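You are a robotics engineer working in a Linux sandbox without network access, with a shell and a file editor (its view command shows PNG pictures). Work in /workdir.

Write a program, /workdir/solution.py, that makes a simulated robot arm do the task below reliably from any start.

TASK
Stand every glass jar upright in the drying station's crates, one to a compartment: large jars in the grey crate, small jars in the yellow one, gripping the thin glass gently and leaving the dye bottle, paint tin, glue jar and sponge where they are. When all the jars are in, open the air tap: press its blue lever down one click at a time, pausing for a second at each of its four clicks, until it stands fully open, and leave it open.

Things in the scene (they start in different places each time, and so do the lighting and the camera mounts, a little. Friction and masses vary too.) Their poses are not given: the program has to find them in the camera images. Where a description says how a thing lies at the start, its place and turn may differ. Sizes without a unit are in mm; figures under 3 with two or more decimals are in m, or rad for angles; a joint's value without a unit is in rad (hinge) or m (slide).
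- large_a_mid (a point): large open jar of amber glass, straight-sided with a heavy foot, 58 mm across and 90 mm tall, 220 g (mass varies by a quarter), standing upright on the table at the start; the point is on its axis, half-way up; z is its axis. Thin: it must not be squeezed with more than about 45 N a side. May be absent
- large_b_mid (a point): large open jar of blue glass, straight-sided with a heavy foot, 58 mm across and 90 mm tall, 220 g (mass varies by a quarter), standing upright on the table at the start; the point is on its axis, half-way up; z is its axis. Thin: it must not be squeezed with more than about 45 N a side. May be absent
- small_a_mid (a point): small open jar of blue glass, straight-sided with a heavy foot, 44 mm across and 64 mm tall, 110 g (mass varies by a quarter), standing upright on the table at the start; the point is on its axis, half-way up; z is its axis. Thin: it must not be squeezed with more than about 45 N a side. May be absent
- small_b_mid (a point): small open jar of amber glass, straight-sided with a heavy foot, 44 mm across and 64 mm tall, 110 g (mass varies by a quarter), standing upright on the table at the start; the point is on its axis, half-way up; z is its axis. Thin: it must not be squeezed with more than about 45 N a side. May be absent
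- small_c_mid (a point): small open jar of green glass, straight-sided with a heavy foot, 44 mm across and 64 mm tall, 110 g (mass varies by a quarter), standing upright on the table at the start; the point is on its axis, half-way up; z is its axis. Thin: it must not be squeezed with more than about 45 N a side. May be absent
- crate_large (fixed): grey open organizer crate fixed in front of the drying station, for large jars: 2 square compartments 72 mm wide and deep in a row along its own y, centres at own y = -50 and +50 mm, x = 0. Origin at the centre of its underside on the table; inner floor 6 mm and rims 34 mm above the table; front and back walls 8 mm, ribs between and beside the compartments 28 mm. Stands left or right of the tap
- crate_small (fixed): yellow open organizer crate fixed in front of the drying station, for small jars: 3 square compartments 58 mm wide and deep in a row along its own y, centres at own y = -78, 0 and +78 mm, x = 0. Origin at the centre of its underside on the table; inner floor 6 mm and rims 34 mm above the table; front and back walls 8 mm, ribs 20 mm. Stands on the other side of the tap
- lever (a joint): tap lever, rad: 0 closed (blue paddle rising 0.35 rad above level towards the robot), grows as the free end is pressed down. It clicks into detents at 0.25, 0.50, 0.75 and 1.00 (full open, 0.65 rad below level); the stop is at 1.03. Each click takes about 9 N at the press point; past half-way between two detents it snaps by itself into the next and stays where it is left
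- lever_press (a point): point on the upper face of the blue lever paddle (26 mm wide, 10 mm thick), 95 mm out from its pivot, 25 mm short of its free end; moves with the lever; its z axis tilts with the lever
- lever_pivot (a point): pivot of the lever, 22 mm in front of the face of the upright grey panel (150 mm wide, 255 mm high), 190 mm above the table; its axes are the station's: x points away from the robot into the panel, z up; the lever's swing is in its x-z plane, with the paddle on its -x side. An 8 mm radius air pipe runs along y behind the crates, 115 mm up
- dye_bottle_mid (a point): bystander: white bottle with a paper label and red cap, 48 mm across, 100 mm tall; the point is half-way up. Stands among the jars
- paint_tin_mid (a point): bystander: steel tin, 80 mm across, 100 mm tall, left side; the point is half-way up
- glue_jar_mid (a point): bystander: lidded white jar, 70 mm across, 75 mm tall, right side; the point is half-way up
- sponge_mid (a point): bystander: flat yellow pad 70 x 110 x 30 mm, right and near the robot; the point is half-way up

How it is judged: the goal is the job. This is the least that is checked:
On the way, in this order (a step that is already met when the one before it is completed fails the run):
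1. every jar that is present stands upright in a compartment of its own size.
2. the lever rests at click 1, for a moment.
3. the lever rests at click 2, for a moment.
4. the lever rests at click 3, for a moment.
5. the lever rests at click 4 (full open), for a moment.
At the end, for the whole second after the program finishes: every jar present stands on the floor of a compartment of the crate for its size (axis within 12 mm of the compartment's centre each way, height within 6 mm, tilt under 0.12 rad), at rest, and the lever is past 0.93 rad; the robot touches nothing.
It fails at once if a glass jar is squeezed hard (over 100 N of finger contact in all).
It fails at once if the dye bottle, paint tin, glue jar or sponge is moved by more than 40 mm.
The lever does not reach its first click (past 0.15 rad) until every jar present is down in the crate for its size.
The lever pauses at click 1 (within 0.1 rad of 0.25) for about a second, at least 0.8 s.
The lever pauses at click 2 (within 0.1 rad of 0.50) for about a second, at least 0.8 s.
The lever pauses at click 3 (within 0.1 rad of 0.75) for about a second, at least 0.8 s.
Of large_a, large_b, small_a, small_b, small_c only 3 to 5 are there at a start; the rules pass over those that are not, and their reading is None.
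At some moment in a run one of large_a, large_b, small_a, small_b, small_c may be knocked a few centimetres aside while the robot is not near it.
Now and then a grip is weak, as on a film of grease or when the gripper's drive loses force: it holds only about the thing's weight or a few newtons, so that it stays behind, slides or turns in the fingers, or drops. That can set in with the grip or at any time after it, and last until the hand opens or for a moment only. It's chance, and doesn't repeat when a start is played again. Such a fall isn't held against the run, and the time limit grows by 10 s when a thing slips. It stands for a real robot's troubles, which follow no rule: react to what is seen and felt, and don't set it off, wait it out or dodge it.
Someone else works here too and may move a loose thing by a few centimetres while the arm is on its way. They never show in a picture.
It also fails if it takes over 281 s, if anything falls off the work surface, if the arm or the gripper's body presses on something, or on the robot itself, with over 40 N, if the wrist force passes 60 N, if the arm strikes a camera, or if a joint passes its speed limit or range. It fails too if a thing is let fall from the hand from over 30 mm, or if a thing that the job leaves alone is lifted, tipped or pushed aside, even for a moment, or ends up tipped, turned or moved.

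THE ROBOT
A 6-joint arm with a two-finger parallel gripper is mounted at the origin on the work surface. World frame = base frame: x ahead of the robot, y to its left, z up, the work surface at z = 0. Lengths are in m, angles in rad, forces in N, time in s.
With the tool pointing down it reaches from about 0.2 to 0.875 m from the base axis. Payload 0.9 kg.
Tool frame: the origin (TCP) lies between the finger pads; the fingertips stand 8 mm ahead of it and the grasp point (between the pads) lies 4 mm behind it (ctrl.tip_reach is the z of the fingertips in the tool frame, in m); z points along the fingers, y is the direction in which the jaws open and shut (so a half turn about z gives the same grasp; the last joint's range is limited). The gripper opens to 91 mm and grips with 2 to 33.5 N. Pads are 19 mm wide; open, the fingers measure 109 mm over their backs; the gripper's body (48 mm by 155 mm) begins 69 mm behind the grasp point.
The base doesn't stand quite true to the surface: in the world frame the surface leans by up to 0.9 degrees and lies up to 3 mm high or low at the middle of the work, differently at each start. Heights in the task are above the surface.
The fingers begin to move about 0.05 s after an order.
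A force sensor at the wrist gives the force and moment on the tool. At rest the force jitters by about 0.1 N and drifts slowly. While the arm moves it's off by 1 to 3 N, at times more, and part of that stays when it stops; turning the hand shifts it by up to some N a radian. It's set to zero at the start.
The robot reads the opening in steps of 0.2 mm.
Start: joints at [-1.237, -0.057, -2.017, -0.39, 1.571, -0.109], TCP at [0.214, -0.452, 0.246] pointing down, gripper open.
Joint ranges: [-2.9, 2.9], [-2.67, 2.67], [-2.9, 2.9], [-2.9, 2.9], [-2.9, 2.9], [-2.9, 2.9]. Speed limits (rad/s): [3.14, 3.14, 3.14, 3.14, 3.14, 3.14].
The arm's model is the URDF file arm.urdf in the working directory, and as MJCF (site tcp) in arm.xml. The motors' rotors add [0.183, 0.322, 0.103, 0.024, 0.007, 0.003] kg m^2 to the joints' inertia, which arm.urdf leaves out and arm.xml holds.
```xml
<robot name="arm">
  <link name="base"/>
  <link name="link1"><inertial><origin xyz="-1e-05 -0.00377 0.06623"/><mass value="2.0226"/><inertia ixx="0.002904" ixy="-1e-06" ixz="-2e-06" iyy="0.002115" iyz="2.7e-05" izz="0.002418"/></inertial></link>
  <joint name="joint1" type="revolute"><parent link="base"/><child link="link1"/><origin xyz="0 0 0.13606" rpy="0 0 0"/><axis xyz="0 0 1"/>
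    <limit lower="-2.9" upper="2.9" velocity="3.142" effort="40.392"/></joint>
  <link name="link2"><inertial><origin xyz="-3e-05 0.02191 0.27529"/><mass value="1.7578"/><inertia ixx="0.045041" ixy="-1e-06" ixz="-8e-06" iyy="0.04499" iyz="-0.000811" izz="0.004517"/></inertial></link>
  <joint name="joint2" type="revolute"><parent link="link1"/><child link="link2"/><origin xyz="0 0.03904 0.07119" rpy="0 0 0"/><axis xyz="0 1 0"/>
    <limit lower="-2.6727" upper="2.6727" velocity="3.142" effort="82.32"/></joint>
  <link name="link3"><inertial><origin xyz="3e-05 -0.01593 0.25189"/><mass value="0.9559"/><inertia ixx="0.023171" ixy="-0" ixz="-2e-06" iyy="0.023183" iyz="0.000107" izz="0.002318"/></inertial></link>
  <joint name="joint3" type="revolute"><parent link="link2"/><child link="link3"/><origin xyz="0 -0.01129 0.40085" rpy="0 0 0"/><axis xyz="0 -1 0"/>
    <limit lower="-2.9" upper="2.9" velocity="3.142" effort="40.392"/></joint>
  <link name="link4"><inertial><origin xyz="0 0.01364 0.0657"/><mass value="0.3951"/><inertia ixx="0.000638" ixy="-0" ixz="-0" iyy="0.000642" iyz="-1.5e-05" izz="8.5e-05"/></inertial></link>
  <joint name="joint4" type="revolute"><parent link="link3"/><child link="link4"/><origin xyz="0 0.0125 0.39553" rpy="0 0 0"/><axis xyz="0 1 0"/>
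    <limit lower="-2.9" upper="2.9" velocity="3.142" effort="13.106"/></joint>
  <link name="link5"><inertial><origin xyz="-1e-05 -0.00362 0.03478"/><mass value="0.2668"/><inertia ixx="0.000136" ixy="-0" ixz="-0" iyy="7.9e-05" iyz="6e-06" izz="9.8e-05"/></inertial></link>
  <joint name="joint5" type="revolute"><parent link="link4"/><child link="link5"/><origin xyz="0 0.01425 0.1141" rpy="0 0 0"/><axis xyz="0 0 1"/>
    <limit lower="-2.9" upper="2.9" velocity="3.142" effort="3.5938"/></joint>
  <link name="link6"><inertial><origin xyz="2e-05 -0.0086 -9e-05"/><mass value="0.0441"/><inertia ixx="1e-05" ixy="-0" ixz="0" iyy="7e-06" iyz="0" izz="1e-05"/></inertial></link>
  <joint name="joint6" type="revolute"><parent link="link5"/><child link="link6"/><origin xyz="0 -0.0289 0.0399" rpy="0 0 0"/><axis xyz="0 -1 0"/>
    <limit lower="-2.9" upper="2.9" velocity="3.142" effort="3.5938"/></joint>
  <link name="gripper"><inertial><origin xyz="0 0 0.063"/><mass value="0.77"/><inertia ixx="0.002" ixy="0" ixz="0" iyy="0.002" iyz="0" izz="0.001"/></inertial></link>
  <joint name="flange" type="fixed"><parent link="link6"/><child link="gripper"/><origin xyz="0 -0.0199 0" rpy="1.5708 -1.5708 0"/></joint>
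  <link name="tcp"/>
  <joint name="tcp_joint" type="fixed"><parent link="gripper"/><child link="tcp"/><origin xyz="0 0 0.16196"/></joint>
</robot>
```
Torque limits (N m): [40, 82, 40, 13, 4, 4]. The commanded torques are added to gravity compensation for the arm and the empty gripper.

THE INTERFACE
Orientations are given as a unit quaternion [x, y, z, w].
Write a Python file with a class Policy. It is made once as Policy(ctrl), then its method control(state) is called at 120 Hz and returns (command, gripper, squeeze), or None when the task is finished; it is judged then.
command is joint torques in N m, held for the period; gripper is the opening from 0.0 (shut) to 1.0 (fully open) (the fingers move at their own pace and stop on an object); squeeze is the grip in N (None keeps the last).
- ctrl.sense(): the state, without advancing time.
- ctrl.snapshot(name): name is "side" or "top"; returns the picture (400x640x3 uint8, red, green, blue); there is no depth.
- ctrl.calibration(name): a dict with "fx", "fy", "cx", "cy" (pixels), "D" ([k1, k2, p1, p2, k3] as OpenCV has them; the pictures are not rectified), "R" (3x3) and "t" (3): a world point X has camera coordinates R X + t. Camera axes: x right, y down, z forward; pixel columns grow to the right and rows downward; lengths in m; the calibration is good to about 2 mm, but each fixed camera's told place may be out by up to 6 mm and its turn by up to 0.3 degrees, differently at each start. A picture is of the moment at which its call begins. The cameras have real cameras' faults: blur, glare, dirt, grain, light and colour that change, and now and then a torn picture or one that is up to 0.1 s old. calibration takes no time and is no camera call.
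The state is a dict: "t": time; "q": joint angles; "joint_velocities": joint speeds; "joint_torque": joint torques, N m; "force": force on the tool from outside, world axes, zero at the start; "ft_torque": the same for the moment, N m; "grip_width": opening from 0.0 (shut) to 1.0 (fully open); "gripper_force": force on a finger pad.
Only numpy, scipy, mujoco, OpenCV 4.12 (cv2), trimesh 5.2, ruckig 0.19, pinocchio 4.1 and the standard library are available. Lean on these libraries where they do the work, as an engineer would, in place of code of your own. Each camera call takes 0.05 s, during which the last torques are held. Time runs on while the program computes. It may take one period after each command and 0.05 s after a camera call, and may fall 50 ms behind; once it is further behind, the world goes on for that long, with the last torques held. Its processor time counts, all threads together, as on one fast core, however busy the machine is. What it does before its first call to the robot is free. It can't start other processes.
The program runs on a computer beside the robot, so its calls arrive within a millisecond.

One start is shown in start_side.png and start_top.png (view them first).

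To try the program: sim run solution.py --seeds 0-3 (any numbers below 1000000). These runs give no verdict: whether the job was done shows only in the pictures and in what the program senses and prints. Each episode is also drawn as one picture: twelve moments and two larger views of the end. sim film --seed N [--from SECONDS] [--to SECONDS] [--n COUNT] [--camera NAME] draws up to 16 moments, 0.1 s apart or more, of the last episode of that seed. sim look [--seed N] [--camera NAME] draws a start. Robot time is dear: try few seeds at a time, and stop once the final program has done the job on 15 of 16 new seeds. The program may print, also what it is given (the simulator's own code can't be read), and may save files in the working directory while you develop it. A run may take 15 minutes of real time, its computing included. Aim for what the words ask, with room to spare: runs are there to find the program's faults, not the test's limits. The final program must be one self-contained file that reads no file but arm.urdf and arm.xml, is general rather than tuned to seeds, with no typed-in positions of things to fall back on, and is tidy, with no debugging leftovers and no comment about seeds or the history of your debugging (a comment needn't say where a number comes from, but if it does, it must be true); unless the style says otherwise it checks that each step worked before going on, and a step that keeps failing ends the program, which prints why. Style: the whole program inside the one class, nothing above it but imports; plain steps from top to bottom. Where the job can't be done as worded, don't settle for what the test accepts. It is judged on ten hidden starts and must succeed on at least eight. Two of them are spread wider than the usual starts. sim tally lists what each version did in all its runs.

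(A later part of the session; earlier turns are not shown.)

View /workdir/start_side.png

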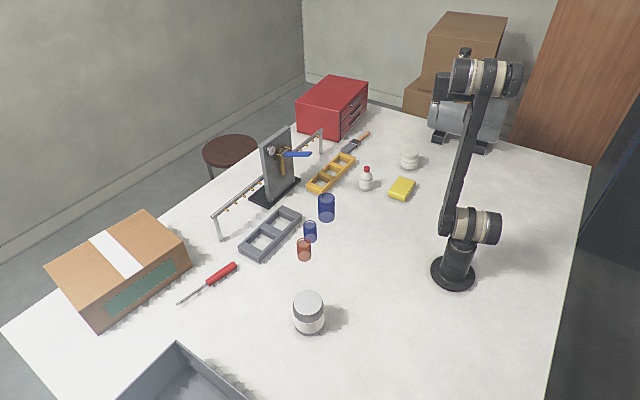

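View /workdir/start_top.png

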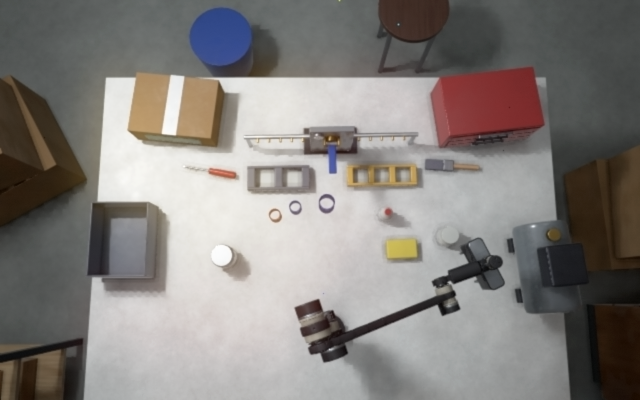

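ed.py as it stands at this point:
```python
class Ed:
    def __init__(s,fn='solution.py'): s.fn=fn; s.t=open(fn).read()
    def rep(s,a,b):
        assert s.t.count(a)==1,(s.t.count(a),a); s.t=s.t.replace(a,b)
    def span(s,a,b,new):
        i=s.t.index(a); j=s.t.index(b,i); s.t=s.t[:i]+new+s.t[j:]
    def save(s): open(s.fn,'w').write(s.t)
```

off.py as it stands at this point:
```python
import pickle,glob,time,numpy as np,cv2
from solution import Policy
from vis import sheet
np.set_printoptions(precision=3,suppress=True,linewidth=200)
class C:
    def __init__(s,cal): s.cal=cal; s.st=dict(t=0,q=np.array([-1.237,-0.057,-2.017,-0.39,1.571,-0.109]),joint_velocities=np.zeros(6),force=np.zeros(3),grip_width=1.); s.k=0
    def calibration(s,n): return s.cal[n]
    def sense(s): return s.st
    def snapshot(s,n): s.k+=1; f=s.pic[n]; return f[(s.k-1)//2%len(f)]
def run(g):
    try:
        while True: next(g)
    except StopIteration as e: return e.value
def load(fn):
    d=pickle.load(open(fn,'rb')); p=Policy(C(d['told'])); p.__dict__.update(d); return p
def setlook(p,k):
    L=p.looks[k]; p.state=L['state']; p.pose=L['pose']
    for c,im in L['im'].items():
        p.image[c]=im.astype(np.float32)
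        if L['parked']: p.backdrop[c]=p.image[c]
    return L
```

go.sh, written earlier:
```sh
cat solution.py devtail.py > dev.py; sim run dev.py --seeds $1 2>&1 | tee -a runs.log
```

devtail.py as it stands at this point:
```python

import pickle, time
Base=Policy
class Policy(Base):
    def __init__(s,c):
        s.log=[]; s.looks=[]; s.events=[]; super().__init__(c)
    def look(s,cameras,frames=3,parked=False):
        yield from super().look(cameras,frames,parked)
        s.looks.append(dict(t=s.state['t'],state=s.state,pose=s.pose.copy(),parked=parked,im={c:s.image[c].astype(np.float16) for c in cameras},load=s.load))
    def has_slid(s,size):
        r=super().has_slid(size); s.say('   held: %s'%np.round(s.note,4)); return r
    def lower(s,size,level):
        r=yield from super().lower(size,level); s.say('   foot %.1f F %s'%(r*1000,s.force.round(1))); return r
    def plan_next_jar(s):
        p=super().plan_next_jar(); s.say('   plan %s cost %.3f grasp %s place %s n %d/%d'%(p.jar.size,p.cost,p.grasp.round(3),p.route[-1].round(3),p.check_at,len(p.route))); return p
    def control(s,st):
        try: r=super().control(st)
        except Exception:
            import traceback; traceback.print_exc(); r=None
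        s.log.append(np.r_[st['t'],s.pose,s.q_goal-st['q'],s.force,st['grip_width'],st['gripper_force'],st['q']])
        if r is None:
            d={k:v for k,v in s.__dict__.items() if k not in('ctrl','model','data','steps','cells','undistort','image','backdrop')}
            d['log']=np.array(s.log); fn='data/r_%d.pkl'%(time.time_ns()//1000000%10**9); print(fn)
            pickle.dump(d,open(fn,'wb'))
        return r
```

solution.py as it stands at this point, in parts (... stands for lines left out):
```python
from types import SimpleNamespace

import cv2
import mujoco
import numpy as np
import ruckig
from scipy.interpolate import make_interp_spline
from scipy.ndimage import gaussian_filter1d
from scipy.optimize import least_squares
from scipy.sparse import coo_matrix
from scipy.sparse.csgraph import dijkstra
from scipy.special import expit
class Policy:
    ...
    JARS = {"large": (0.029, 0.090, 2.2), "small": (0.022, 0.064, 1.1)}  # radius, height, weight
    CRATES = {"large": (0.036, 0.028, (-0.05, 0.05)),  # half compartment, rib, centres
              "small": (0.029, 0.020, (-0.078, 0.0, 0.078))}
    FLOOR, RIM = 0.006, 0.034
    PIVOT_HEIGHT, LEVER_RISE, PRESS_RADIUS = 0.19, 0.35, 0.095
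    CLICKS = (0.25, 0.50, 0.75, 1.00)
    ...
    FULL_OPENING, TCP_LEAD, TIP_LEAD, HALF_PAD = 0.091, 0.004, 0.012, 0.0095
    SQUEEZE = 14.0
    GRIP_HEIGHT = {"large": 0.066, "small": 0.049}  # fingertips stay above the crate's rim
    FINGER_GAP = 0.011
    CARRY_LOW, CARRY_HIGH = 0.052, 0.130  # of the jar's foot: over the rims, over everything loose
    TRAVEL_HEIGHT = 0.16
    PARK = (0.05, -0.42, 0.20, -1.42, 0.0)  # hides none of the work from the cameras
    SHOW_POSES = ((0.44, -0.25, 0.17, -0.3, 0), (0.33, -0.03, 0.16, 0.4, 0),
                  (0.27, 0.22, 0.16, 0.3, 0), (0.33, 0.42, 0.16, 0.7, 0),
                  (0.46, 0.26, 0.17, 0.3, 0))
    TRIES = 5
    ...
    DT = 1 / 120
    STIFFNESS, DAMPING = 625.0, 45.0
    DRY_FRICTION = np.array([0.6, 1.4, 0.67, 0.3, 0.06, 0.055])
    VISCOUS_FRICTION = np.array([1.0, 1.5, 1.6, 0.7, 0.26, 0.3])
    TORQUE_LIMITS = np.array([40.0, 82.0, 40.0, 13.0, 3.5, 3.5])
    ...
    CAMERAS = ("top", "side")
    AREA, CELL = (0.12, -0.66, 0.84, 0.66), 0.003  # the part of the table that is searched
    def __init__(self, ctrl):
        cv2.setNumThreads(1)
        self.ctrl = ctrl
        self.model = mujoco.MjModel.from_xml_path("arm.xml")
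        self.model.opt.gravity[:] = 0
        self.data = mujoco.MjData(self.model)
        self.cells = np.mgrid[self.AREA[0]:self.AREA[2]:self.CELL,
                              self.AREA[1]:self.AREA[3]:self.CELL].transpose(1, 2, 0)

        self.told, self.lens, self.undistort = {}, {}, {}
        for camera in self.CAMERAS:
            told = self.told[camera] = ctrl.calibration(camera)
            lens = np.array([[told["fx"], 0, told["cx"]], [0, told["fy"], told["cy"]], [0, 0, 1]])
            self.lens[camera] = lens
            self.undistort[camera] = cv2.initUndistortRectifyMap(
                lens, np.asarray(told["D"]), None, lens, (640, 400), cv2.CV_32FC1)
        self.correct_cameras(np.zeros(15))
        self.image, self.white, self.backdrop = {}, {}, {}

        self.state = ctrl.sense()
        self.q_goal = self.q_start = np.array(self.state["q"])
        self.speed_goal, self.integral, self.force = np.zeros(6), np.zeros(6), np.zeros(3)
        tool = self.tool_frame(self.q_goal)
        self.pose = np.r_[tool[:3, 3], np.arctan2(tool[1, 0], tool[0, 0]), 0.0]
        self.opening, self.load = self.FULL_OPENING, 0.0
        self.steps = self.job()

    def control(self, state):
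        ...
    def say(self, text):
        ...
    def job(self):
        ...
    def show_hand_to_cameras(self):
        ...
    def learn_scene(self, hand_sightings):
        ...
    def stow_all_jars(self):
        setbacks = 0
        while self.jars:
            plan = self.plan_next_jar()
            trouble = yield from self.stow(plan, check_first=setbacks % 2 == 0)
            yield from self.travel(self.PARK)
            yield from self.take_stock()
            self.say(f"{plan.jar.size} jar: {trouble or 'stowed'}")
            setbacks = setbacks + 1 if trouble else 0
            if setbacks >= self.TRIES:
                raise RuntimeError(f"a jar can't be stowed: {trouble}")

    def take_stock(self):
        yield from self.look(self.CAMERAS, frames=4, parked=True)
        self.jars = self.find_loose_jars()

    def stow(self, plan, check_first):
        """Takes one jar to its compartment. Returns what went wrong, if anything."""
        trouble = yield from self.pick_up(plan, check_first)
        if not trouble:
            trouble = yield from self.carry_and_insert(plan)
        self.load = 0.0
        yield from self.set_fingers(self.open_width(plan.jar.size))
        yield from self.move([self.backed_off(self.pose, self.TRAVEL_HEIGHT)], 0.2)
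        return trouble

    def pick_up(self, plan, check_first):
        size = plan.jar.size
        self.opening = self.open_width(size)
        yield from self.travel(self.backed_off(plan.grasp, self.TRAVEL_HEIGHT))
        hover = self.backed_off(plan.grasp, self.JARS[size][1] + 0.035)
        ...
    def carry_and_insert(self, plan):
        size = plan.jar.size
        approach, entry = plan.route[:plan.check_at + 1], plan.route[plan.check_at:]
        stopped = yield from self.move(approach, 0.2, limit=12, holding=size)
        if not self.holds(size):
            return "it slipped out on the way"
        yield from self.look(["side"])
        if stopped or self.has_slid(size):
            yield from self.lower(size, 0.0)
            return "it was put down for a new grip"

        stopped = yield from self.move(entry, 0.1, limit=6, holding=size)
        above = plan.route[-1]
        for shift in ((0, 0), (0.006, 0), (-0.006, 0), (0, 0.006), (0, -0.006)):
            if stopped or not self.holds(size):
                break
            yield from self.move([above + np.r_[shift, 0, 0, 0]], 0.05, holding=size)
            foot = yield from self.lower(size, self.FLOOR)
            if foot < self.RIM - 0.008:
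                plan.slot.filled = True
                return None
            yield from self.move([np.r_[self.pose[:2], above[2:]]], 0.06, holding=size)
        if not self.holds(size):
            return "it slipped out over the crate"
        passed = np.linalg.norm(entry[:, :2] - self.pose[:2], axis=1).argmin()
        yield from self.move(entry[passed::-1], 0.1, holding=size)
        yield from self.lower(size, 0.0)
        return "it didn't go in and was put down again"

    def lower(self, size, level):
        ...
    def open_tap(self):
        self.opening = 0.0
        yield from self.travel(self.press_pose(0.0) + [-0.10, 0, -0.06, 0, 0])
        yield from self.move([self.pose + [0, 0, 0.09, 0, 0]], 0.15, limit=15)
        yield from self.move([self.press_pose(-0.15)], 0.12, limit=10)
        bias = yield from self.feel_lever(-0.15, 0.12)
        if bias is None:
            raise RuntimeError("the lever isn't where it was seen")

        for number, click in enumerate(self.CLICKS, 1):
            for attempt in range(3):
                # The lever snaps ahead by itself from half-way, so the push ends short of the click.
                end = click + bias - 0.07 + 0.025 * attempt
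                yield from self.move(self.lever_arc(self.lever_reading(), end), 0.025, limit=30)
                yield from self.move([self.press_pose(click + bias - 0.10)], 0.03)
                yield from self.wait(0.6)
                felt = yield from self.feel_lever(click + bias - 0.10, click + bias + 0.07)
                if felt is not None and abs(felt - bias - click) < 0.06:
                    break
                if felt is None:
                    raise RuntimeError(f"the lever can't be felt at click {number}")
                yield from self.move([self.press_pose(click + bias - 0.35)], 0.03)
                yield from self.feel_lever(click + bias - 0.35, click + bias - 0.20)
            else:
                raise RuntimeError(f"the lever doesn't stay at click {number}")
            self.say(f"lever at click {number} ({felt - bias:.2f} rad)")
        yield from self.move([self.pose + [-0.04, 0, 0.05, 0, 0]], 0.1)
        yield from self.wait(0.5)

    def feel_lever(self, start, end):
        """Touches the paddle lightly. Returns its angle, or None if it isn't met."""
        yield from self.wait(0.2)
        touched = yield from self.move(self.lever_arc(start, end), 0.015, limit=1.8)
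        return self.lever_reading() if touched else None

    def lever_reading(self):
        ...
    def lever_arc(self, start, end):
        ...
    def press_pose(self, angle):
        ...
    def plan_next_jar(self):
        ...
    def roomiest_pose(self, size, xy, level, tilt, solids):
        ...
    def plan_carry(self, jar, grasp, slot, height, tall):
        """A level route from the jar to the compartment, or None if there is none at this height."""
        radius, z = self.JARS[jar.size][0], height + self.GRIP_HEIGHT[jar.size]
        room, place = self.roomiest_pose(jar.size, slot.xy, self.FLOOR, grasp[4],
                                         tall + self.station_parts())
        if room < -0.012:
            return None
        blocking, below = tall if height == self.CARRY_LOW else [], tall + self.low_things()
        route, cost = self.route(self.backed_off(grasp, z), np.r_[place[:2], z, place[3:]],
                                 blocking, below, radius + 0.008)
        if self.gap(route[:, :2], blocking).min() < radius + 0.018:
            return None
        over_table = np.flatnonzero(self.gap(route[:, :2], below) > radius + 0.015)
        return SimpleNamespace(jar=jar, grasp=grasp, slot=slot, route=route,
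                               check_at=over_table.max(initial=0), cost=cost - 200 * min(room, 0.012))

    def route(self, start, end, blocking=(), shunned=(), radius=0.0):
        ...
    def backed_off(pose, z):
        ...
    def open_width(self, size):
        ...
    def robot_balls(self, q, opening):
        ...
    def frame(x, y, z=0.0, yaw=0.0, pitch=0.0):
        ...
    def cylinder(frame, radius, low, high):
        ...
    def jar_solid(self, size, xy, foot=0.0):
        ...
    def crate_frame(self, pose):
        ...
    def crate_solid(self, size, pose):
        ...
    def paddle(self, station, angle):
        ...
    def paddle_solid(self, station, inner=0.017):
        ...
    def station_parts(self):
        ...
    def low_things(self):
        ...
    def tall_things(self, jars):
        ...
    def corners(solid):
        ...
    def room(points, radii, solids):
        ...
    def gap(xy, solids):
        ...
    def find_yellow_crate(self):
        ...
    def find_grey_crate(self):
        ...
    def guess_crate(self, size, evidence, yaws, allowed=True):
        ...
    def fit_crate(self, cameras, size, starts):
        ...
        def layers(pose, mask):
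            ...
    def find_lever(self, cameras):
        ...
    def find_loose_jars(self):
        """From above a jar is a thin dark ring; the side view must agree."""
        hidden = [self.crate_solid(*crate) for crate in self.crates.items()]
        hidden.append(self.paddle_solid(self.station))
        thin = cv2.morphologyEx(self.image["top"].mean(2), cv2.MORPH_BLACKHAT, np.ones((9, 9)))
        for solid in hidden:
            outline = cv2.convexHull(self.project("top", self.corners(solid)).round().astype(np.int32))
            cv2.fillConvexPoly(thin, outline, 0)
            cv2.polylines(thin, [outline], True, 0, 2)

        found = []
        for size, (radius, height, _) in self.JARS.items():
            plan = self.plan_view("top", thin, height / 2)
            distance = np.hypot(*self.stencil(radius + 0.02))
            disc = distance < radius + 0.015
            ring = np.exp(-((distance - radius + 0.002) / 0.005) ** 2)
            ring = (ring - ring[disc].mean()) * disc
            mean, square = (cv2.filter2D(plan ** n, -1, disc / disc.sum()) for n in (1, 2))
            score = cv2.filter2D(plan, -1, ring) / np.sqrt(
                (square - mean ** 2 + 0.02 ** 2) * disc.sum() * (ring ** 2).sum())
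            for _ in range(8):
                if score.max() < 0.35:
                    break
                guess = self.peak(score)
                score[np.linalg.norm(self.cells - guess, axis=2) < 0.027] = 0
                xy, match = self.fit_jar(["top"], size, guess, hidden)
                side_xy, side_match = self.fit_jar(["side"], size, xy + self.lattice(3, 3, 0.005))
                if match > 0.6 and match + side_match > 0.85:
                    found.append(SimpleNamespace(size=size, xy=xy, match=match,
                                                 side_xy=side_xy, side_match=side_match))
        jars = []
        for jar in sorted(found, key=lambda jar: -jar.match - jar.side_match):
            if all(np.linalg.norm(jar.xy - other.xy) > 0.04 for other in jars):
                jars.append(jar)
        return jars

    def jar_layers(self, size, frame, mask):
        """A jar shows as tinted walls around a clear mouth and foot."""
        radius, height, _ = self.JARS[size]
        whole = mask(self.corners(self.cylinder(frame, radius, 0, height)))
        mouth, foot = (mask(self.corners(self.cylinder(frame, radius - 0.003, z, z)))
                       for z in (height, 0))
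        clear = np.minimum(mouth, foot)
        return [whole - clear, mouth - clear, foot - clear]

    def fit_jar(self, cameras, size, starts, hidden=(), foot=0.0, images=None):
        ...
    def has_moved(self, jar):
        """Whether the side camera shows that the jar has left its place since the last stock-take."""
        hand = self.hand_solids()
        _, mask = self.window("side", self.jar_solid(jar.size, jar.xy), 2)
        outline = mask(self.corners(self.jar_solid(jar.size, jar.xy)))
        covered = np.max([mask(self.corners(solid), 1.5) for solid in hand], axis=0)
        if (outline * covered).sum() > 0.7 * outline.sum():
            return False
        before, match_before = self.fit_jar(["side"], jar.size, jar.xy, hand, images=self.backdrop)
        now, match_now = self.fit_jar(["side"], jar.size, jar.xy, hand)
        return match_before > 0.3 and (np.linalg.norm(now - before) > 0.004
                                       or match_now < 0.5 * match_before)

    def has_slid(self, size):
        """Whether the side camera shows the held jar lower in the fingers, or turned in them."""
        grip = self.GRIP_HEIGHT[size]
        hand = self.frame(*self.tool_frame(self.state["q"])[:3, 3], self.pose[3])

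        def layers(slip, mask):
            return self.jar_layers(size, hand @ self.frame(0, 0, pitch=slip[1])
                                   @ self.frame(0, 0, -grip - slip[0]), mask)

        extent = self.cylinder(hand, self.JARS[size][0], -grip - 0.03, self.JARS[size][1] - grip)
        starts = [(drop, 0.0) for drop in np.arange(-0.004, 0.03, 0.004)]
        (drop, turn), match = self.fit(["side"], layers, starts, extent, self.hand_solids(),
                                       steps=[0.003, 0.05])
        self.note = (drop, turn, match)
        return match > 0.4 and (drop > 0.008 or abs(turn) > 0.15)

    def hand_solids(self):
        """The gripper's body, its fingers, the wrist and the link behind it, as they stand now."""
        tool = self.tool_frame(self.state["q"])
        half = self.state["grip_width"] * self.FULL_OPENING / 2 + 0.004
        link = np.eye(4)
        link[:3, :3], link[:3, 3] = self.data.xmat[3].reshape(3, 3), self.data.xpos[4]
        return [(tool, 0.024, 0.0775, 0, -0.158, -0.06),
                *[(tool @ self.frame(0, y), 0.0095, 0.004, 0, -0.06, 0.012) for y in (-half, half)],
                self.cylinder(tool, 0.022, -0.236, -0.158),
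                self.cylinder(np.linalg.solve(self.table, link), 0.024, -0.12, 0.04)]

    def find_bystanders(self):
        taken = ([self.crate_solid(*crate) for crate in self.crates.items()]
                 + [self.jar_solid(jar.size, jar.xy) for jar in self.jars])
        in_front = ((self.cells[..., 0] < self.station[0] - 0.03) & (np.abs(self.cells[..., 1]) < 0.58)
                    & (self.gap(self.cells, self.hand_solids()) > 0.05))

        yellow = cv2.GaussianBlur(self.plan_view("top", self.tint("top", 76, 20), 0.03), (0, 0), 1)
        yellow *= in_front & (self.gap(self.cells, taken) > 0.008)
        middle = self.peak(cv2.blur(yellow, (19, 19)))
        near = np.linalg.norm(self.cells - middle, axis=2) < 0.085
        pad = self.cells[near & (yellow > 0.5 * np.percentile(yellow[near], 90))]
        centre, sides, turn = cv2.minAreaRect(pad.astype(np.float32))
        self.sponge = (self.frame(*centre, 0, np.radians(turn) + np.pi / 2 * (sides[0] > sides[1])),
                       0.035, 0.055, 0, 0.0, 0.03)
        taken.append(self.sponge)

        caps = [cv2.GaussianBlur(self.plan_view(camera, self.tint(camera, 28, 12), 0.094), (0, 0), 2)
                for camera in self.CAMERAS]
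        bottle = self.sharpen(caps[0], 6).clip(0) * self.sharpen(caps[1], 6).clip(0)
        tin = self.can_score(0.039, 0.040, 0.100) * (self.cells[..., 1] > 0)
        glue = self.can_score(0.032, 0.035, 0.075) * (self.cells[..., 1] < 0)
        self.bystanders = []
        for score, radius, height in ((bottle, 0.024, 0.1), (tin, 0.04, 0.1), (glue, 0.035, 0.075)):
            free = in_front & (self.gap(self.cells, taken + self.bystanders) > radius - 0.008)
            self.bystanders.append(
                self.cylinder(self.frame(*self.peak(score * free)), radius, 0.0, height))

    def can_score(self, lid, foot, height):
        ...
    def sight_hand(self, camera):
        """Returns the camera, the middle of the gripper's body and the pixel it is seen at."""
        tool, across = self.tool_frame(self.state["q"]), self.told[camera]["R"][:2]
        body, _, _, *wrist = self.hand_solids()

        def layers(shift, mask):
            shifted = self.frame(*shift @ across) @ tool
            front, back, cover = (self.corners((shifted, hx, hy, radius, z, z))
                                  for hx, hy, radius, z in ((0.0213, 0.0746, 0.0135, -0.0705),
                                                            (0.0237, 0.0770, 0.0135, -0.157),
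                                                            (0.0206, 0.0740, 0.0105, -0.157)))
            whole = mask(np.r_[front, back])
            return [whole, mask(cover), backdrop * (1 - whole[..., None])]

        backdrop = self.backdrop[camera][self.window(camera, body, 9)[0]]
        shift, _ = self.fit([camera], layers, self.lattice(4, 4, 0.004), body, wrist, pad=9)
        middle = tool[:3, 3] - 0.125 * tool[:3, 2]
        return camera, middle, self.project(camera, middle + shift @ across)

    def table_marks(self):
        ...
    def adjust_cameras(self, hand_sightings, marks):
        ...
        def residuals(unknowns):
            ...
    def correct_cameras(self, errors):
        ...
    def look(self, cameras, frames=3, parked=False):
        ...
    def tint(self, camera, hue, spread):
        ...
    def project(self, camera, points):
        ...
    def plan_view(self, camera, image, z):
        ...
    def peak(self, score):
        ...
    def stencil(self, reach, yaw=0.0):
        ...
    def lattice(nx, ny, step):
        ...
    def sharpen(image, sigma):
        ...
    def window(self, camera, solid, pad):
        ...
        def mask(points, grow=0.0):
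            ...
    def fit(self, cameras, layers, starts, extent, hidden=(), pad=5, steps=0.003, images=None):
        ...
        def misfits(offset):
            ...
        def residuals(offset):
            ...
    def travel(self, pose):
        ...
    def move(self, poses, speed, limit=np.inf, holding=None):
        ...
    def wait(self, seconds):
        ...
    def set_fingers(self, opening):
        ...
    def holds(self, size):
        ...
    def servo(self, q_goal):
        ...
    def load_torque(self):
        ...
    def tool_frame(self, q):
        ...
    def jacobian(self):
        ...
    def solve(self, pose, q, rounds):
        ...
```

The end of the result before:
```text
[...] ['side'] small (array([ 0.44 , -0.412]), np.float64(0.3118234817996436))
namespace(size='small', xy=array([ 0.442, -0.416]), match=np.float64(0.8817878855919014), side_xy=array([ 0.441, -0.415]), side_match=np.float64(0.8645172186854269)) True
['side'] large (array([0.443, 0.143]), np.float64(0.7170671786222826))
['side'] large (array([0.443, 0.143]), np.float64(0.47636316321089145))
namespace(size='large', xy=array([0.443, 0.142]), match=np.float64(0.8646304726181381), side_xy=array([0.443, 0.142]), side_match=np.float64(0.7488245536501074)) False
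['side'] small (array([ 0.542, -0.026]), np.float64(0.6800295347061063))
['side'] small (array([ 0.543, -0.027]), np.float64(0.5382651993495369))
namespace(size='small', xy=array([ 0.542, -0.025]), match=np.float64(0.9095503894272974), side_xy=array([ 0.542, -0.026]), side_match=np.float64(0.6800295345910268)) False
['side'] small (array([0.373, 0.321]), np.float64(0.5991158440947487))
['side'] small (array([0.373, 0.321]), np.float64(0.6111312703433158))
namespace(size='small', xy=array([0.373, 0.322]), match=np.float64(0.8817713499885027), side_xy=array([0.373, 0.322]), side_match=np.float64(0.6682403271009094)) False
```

```bash
cd /workdir; python - <<'E'
from ed import Ed
e=Ed()
e.span("    def take_stock","    def stow(",'''    def take_stock(self):
        """Looks until every jar is accounted for, on the table or in a compartment."""
        for _ in range(3):
            yield from self.look(self.CAMERAS, frames=4, parked=True)
            for slot in self.slots:
                slot.filled = self.is_filled(slot)
            self.jars = self.find_loose_jars()
            seen = Counter(thing.size for thing in self.jars + [s for s in self.slots if s.filled])
            missing = Counter(jar.size for jar in self.first_jars) - seen
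            if not missing:
                return
        raise RuntimeError(f"a {next(iter(missing))} jar can't be found")

''')
e.rep("from types","from collections import Counter\nfrom types")
e.rep("                plan.slot.filled = True\n","")
e.rep("            self.say(f\"{plan.jar.size} jar: {trouble or 'stowed'}\")\n","""            if not trouble and not plan.slot.filled:
                trouble = "it isn't seen in its compartment"
            self.say(f"{plan.jar.size} jar: {trouble or 'stowed'}")
""")
e.span("        for number, click in enumerate","    def feel_lever",'''        angle = 0.0
        for number, click in enumerate(self.CLICKS, 1):
            for attempt in range(3):
                end = click - 0.02 + 0.02 * attempt
                yield from self.move(self.lever_arc(angle + bias, end + bias), 0.014, limit=35)
                yield from self.wait(0.3)
                yield from self.move([self.press_pose(angle + bias if attempt else
                                                      click + bias - 0.09)], 0.03)
                felt = yield from self.feel_lever(self.lever_reading(), click + bias + 0.08)
                if felt is None:
                    raise RuntimeError(f"the lever can't be felt at click {number}")
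                if felt - bias > click - 0.06:
                    break
            else:
                raise RuntimeError(f"the lever doesn't stay at click {number}")
            angle = felt - bias
            self.say(f"lever at click {number} ({angle:.2f} rad)")
        yield from self.move([self.pose + [-0.04, 0, 0.05, 0, 0]], 0.1)
        yield from self.wait(0.5)

''')
e.rep("""        if self.gap(route[:, :2], blocking).min() < radius + 0.018:
""","""        gaps = self.gap(route[:, :2], blocking)
        if gaps.min() < min(radius + 0.018, gaps[0] - 0.001):
""")
e.rep("""        hidden.append(self.paddle_solid(self.station))
""","""        hidden += [self.paddle_solid(self.station)] + self.bystanders
""")
e.rep("""xy + self.lattice(3, 3, 0.005))
                if match > 0.6 and match + side_match > 0.85:
""","""xy + self.lattice(3, 3, 0.005),
                                                   self.bystanders)
                agreed = side_match > 0.7 and np.linalg.norm(side_xy - xy) < 0.006
                if (match > (0.4 if agreed else 0.6) and match + side_match > 0.85
                        and self.gap(xy, self.bystanders) > 0.01):
""")
e.rep("    def jar_layers(",'''    def is_filled(self, slot):
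        """Whether a jar's ring has appeared in the compartment since it was seen empty."""
        change = {"top": (self.image["top"] + 0.1) / (self.empty_crates["top"] + 0.1)}
        xy, match = self.fit_jar(["top"], slot.size, slot.xy + self.lattice(2, 2, 0.004),
                                 foot=self.FLOOR, images=change)
        self.note = (match, *(xy - slot.xy))
        return match > 0.5 and np.abs(xy - slot.xy).max() < 0.012

    def jar_layers(''')
e.rep("        hand = self.hand_solids()\n","        hand = self.robot_solids()\n")
e.rep("starts, extent, self.hand_solids(),","starts, extent, self.robot_solids(),")
e.rep("self.gap(self.cells, self.hand_solids()) > 0.05","self.gap(self.cells, self.robot_solids()[:1]) > 0.05")
e.rep("body, _, _, *wrist = self.hand_solids()","body, _, _, *wrist = self.robot_solids()[:5]")
e.span("    def hand_solids","    def find_bystanders",'''    def robot_solids(self):
        """The gripper's body, its two fingers, the wrist and the links behind it, as they stand."""
        tool = self.tool_frame(self.state["q"])
        half = self.state["grip_width"] * self.FULL_OPENING / 2 + 0.004
        links = np.tile(np.eye(4), (7, 1, 1))
        links[:, :3, :3], links[:, :3, 3] = self.data.xmat[:7].reshape(7, 3, 3), self.data.xpos[:7]
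        links = np.linalg.inv(self.table) @ links
        return [(tool, 0.024, 0.0775, 0, -0.158, -0.06),
                *[(tool @ self.frame(0, y), 0.0095, 0.004, 0, -0.06, 0.012) for y in (-half, half)],
                self.cylinder(tool, 0.022, -0.236, -0.158),
                self.cylinder(links[5], 0.024, -0.12, 0.04),
                (links[4] @ self.frame(0, -0.04), 0.035, 0.07, 0, -0.035, 0.035),
                (links[3] @ self.frame(0, -0.02), 0.04, 0.03, 0, -0.05, 0.42),
                (links[2] @ self.frame(0, 0.025), 0.05, 0.03, 0, -0.05, 0.45)]

''')
e.rep("        self.bystanders = []\n        for score","        for score")
e.rep("        self.opening, self.load = self.FULL_OPENING, 0.0\n","        self.opening, self.load = self.FULL_OPENING, 0.0\n        self.bystanders = []\n")
e.save()
e=Ed('devtail.py'); e.rep("    def lower(","""    def is_filled(s,slot):
        r=super().is_filled(slot)
        if s.note[0]>.2 and (s.note[0]<.65 or np.abs(s.note[1:]).max()>.005): s.say('   slot %s %s'%(slot.size,np.round(s.note,3)))
        return r
    def lower(""")
e.rep("""s.say('   held: %s'%np.round(s.note,4)); return r""","""s.say('   held: %.4f %.3f %.2f'%s.note); return r""")
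e.rep("        except Exception","        except Exception")
e.save()
E
python - <<'E'
from off import *
p=load('data/r_225538428.pkl'); ims=[]
for k,L in enumerate(p.looks):
  if not L['parked'] and len(L['im'])==1:
    setlook(p,k); im=(p.image['side']*170).clip(0,255).astype(np.uint8)
    for s in p.robot_solids(): cv2.polylines(im,[cv2.convexHull(p.project('side',p.corners(s)).round().astype(np.int32))],True,(0,255,0))
    ims.append(im[:340,150:])
sheet(ims[:6],'z.png',3,1)
E
time sh go.sh 0,40-50 | grep -v "plan \|drawn"
```

View /workdir/z.png

```text
seed 0: stopped at 130.32 s: the program stopped with an error, or used up its computing time (130.32 s, 6.72 s of it while the program computed)
  peaks (forces smoothed over 0.04 s; joint_speed as a share of its limit): {'wrist_N': 28.67, 'joint_speed': 0.52}; upsets: ['large_b knocked at 49.5 s']
  printed:
    Traceback (most recent call last):
      File "/workdir/dev.py", line 1025, in control
        pickle.dump(d,open(fn,'wb'))
        ~~~~~~~~~~~^^^^^^^^^^^^^^^^^
    OSError: [Errno 27] File too large
      16.0 s  jars found: small, large, large, small, small
      27.6 s     held: -0.0006 0.025 0.69
      31.0 s     foot 6.9 F [-1.8 -0.4  3.4]
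      36.1 s  small jar: stowed
      44.4 s     held: 0.0000 0.026 0.64
      48.3 s     foot 6.6 F [-1.9  0.1  3.3]
      52.7 s  large jar: stowed
      62.6 s     held: -0.0003 0.033 0.78
      66.0 s     foot 7.3 F [-1.9 -0.3  3.3]
      71.2 s  small jar: stowed
      81.2 s     held: 0.0021 -0.034 0.70
      84.5 s     foot 7.3 F [-1.5  0.2  2.8]
      89.3 s  small jar: stowed
     101.1 s     held: -0.0011 0.010 0.66
     104.6 s     foot 5.8 F [-1.2  0.6  3.4]
     108.8 s  large jar: stowed
     119.1 s  lever at click 1 (0.25 rad)
     122.4 s  lever at click 2 (0.48 rad)
     125.5 s  lever at click 3 (0.72 rad)
     128.7 s  lever at click 4 (0.99 rad)
     130.3 s  done
    data/r_225798643.pkl
seed 40: ran (123.69 s, 7.17 s of it while the program computed)
  peaks (forces smoothed over 0.04 s; joint_speed as a share of its limit): {'wrist_N': 29.89, 'joint_speed': 0.52}; upsets: ['small_b knocked at 19.4 s']
  printed:
      15.9 s  jars found: small, small, small, large
      25.3 s  small jar: something has been moved
      34.2 s     held: -0.0003 -0.013 0.53
      38.4 s     foot 4.1 F [-1.  -0.1  3. ]
      42.8 s  small jar: stowed
      53.3 s     held: -0.0014 0.035 0.56
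      56.9 s     foot 4.1 F [-1.6 -1.   2.3]
      62.1 s  large jar: stowed
      74.1 s     held: 0.0011 0.028 0.65
      77.4 s     foot 6.9 F [-0.4 -0.1  2.9]
      82.1 s  small jar: stowed
      92.6 s     held: 0.0002 0.039 0.63
      95.9 s     foot 6.4 F [-1.2 -0.   2.5]
     100.7 s  small jar: stowed
     111.2 s  lever at click 1 (0.25 rad)
     114.4 s  lever at click 2 (0.50 rad)
     117.5 s  lever at click 3 (0.74 rad)
     120.6 s  lever at click 4 (1.00 rad)
     122.3 s  done
    data/r_225793497.pkl
seed 41: ran (112.8 s, 6.66 s of it while the program computed)
  peaks (forces smoothed over 0.04 s; joint_speed as a share of its limit): {'wrist_N': 29.13, 'joint_speed': 0.52}; upsets: ['large_a was moved 15 mm at 3.2 s']
  printed:
      16.0 s  jars found: large, small, small, large
      27.8 s     held: 0.0019 0.008 0.40
      31.3 s     foot 6.1 F [-1.8 -1.1  3. ]
      36.4 s  large jar: stowed
      45.1 s     held: -0.0022 -0.017 0.51
      48.5 s     foot 6.6 F [-0.7  0.2  2.9]
      52.9 s  small jar: stowed
      62.1 s     held: -0.0002 -0.006 0.57
      65.6 s     foot 5.5 F [-1.7 -0.2  1.9]
      70.5 s     slot small [ 0.245  0.004 -0.007]
      70.5 s  large jar: stowed
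      81.7 s     held: 0.0013 0.014 0.31
      84.9 s     foot 9.1 F [-1.2  0.5  2.5]
      89.8 s  small jar: stowed
     100.3 s  lever at click 1 (0.25 rad)
     103.5 s  lever at click 2 (0.49 rad)
     106.6 s  lever at click 3 (0.74 rad)
     109.7 s  lever at click 4 (1.00 rad)
     111.4 s  done
    data/r_225780394.pkl
seed 42: stopped at 133.26 s: the program stopped with an error, or used up its computing time (133.26 s, 7.51 s of it while the program computed)
  peaks (forces smoothed over 0.04 s; joint_speed as a share of its limit): {'wrist_N': 30.4, 'joint_speed': 0.52}; upsets: ['large_b knocked at 34.3 s']
  printed:
    Traceback (most recent call last):
      File "/workdir/dev.py", line 1025, in control
        pickle.dump(d,open(fn,'wb'))
        ~~~~~~~~~~~^^^^^^^^^^^^^^^^^
    OSError: [Errno 27] File too large
      16.0 s  jars found: small, large, small, large, small
      27.8 s     held: -0.0008 0.023 0.42
      31.1 s     foot 6.2 F [-1.   0.1  3. ]
      36.1 s  small jar: stowed
      46.1 s     held: -0.0037 0.002 0.37
      52.0 s     foot 6.0 F [-0.8 -0.5  3.3]
      56.9 s  small jar: stowed
      66.8 s     held: 0.0002 0.019 0.37
      70.4 s     foot 5.9 F [-0.5  0.8  2.8]
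      74.8 s  large jar: stowed
      85.4 s     held: 0.0035 -0.061 0.34
      88.7 s     foot 4.6 F [-0.6  0.1  2.4]
      93.5 s  small jar: stowed
     103.5 s     held: -0.0016 0.047 0.59
     107.4 s     foot 5.9 F [-0.3  1.2  2.5]
     111.6 s  large jar: stowed
     122.1 s  lever at click 1 (0.25 rad)
     125.3 s  lever at click 2 (0.49 rad)
     128.5 s  lever at click 3 (0.73 rad)
     131.6 s  lever at click 4 (0.98 rad)
     133.3 s  done
    data/r_225807494.pkl
seed 43: ran (120.77 s, 7.27 s of it while the program computed)
  peaks (forces smoothed over 0.04 s; joint_speed as a share of its limit): {'wrist_N': 29.38, 'joint_speed': 0.52}; upsets: ['small_b knocked at 32.9 s']
  printed:
      16.0 s  jars found: large, small, small, small
      27.5 s     held: -0.0021 0.041 0.81
      30.8 s     foot 6.1 F [-1.7  0.   2.4]
      35.6 s  small jar: stowed
      45.6 s  large jar: it slipped out while being lifted
      53.7 s     held: -0.0028 0.098 0.70
      57.3 s     foot 6.5 F [-1.7  0.8  2.9]
      61.4 s  large jar: stowed
      71.5 s     held: -0.0016 0.078 0.80
      75.3 s     foot 5.6 F [-1.  -0.9  3. ]
      80.1 s  small jar: stowed
      90.1 s     held: -0.0028 0.071 0.68
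      93.4 s     foot 5.0 F [-2.1 -0.1  2.6]
      98.0 s  small jar: stowed
     108.3 s  lever at click 1 (0.25 rad)
     111.6 s  lever at click 2 (0.48 rad)
     114.7 s  lever at click 3 (0.73 rad)
     117.8 s  lever at click 4 (0.99 rad)
     119.5 s  done
    data/r_225933171.pkl
seed 44: stopped at 142.02 s: the program stopped with an error, or used up its computing time (142.02 s, 8.34 s of it while the program computed)
  peaks (forces smoothed over 0.04 s; joint_speed as a share of its limit): {'wrist_N': 29.86, 'joint_speed': 0.52}; upsets: ['small_b knocked at 45.1 s']
  printed:
    Traceback (most recent call last):
      File "/workdir/dev.py", line 1025, in control
        pickle.dump(d,open(fn,'wb'))
        ~~~~~~~~~~~^^^^^^^^^^^^^^^^^
    OSError: [Errno 27] File too large
      16.0 s  jars found: small, small, large, large, small
      27.9 s     held: 0.0005 0.002 0.53
      31.3 s     foot 6.7 F [-1.  -0.3  2.7]
      36.3 s  small jar: stowed
      46.9 s  large jar: it slipped out while being lifted
      55.3 s     held: -0.0000 -0.036 0.67
      58.9 s     foot 7.1 F [-1.5  0.1  2.3]
      63.3 s  large jar: stowed
      73.9 s     held: 0.0007 0.008 0.48
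      77.3 s     foot 7.1 F [-1.6 -0.5  2.8]
      82.6 s  small jar: stowed
      94.5 s     held: -0.0001 0.001 0.53
      98.0 s     foot 7.2 F [-1.8 -0.1  2.4]
     102.8 s     slot large [ 0.576 -0.001 -0.001]
     102.8 s  large jar: stowed
     112.4 s     held: 0.0012 -0.028 0.47
     115.6 s     foot 7.5 F [-1.1 -0.3  2.8]
     120.4 s     slot large [ 0.572 -0.001 -0.001]
     120.4 s  small jar: stowed
     130.9 s  lever at click 1 (0.25 rad)
     134.2 s  lever at click 2 (0.49 rad)
     137.2 s  lever at click 3 (0.74 rad)
     140.4 s  lever at click 4 (0.99 rad)
     142.0 s  done
    data/r_225971014.pkl
seed 45: ran (102.82 s, 5.91 s of it while the program computed)
  peaks (forces smoothed over 0.04 s; joint_speed as a share of its limit): {'wrist_N': 29.63, 'joint_speed': 0.52}; upsets: ['large_b knocked at 44.6 s']
  printed:
      16.0 s  jars found: large, small, small
      29.6 s  small jar: it slipped out while being lifted
      38.1 s     held: -0.0013 0.025 0.74
      41.5 s     foot 5.8 F [-1.   0.4  3.1]
      46.0 s  small jar: stowed
      55.0 s     held: -0.0027 0.027 0.80
      58.5 s     foot 5.5 F [-1.2 -0.4  3.4]
      63.4 s  large jar: stowed
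      72.1 s     held: -0.0004 -0.009 0.77
      75.6 s     foot 5.6 F [-0.2  1.2  3.3]
      80.0 s  small jar: stowed
      90.3 s  lever at click 1 (0.25 rad)
      93.6 s  lever at click 2 (0.49 rad)
      96.7 s  lever at click 3 (0.74 rad)
      99.8 s  lever at click 4 (0.99 rad)
     101.5 s  done
    data/r_225929192.pkl
seed 46: ran (95.51 s, 5.61 s of it while the program computed)
  peaks (forces smoothed over 0.04 s; joint_speed as a share of its limit): {'wrist_N': 30.82, 'joint_speed': 0.52}; upsets: ['large_b knocked at 59.6 s']
  printed:
      16.0 s  jars found: large, small, large
      27.6 s     held: -0.0012 0.028 0.71
      31.1 s     foot 7.5 F [-1.2 -0.2  2.5]
      35.6 s  large jar: stowed
      45.0 s     held: -0.0009 0.012 0.81
      48.6 s     foot 4.9 F [-1.1 -0.4  2.6]
      53.6 s  small jar: stowed
      64.8 s     held: 0.0006 0.015 0.71
      68.3 s     foot 9.2 F [-1.9  0.3  3. ]
      72.6 s     slot large [ 0.805  0.006 -0.005]
      72.6 s  large jar: stowed
      83.0 s  lever at click 1 (0.24 rad)
      86.2 s  lever at click 2 (0.48 rad)
      89.3 s  lever at click 3 (0.72 rad)
      92.5 s  lever at click 4 (0.95 rad)
      94.1 s  done
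    data/r_225925333.pkl
seed 47: ran (97.02 s, 5.63 s of it while the program computed)
  peaks (forces smoothed over 0.04 s; joint_speed as a share of its limit): {'wrist_N': 29.33, 'joint_speed': 0.52}; upsets: ['large_b knocked at 55.7 s']
  printed:
      16.0 s  jars found: small, large, small
      29.0 s     held: -0.0003 0.028 0.43
      32.5 s     foot 5.0 F [-0.6 -0.2  3. ]
      37.5 s  small jar: stowed
      47.7 s     held: 0.0001 0.015 0.53
      51.2 s     foot 7.3 F [-1.1  0.9  2.4]
      55.6 s  large jar: stowed
      65.8 s     held: -0.0014 0.033 0.50
      69.3 s     foot 4.5 F [-0.7  0.1  2.8]
      74.3 s     slot large [0.682 0.007 0.   ]
      74.3 s  small jar: stowed
      84.5 s  lever at click 1 (0.25 rad)
      87.8 s  lever at click 2 (0.49 rad)
      90.9 s  lever at click 3 (0.74 rad)
      94.0 s  lever at click 4 (1.00 rad)
      95.7 s  done
    data/r_226046895.pkl
seed 48: ran (115.22 s, 6.43 s of it while the program computed)
  peaks (forces smoothed over 0.04 s; joint_speed as a share of its limit): {'wrist_N': 29.9, 'joint_speed': 0.52}; upsets: ['large_a was moved 16 mm at 5.0 s']
  printed:
      16.0 s  jars found: large, small, small, large
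      27.5 s     held: -0.0001 0.012 0.68
      30.8 s     foot 5.9 F [-0.9  0.3  2.8]
      35.4 s  small jar: stowed
      44.1 s     held: 0.0001 -0.008 0.67
      47.6 s     foot 5.6 F [-1.8 -0.8  2.4]
      52.6 s  large jar: stowed
      64.1 s     held: -0.0003 -0.013 0.61
      67.5 s     foot 5.9 F [-0.9  0.3  2.8]
      71.9 s  small jar: stowed
      83.5 s     held: -0.0004 -0.000 0.60
      87.1 s     foot 4.7 F [-1.   0.   3.3]
      92.3 s     slot large [ 0.648  0.001 -0.002]
      92.3 s  large jar: stowed
     102.8 s  lever at click 1 (0.25 rad)
     106.0 s  lever at click 2 (0.50 rad)
     109.2 s  lever at click 3 (0.74 rad)
     112.2 s  lever at click 4 (1.00 rad)
     113.9 s  done
    data/r_226065021.pkl
seed 49: ran (110.35 s, 6.27 s of it while the program computed)
  peaks (forces smoothed over 0.04 s; joint_speed as a share of its limit): {'wrist_N': 29.64, 'joint_speed': 0.53}; upsets: ['large_a was moved 26 mm at 2.8 s']
  printed:
      16.0 s  jars found: small, small, large, large
      28.4 s     held: -0.0009 0.042 0.52
      31.8 s     foot 6.5 F [-0.5 -0.7  2.9]
      37.0 s  small jar: stowed
      44.9 s     held: -0.0014 -0.005 0.65
      48.5 s     foot 6.2 F [-0.6 -0.5  3.1]
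      52.7 s  large jar: stowed
      61.9 s     held: -0.0004 -0.005 0.52
      65.7 s     foot 3.9 F [-1.4 -0.8  2.5]
      70.5 s  small jar: stowed
      79.0 s     held: 0.0001 0.018 0.37
      83.0 s     foot 8.4 F [-1.3 -0.2  2.8]
      87.5 s  large jar: stowed
      97.9 s  lever at click 1 (0.25 rad)
     101.2 s  lever at click 2 (0.49 rad)
     104.3 s  lever at click 3 (0.74 rad)
     107.4 s  lever at click 4 (0.99 rad)
     109.0 s  done
    data/r_226071771.pkl
seed 50: ran (98.04 s, 4.8 s of it while the program computed)
  peaks (forces smoothed over 0.04 s; joint_speed as a share of its limit): {'wrist_N': 31.04, 'joint_speed': 0.53}
  printed:
      16.0 s  jars found: large, small, small
      28.3 s     held: -0.0009 0.028 0.77
      31.9 s     foot 6.6 F [-0.5 -0.8  2.8]
      36.9 s  small jar: stowed
      49.7 s     held: -0.0014 0.007 0.47
      53.3 s     foot 4.2 F [-1.2  1.1  2.3]
      57.7 s  large jar: stowed
      67.1 s     held: 0.0001 -0.004 0.70
      70.4 s     foot 6.2 F [-1.2 -0.5  2.8]
      75.2 s  small jar: stowed
      85.7 s  lever at click 1 (0.25 rad)
      88.9 s  lever at click 2 (0.50 rad)
      92.0 s  lever at click 3 (0.73 rad)
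      95.1 s  lever at click 4 (0.99 rad)
      96.7 s  done
    data/r_226088256.pkl
12 run

real	7m28.092s
user	0m0.027s
sys	0m0.017s
```

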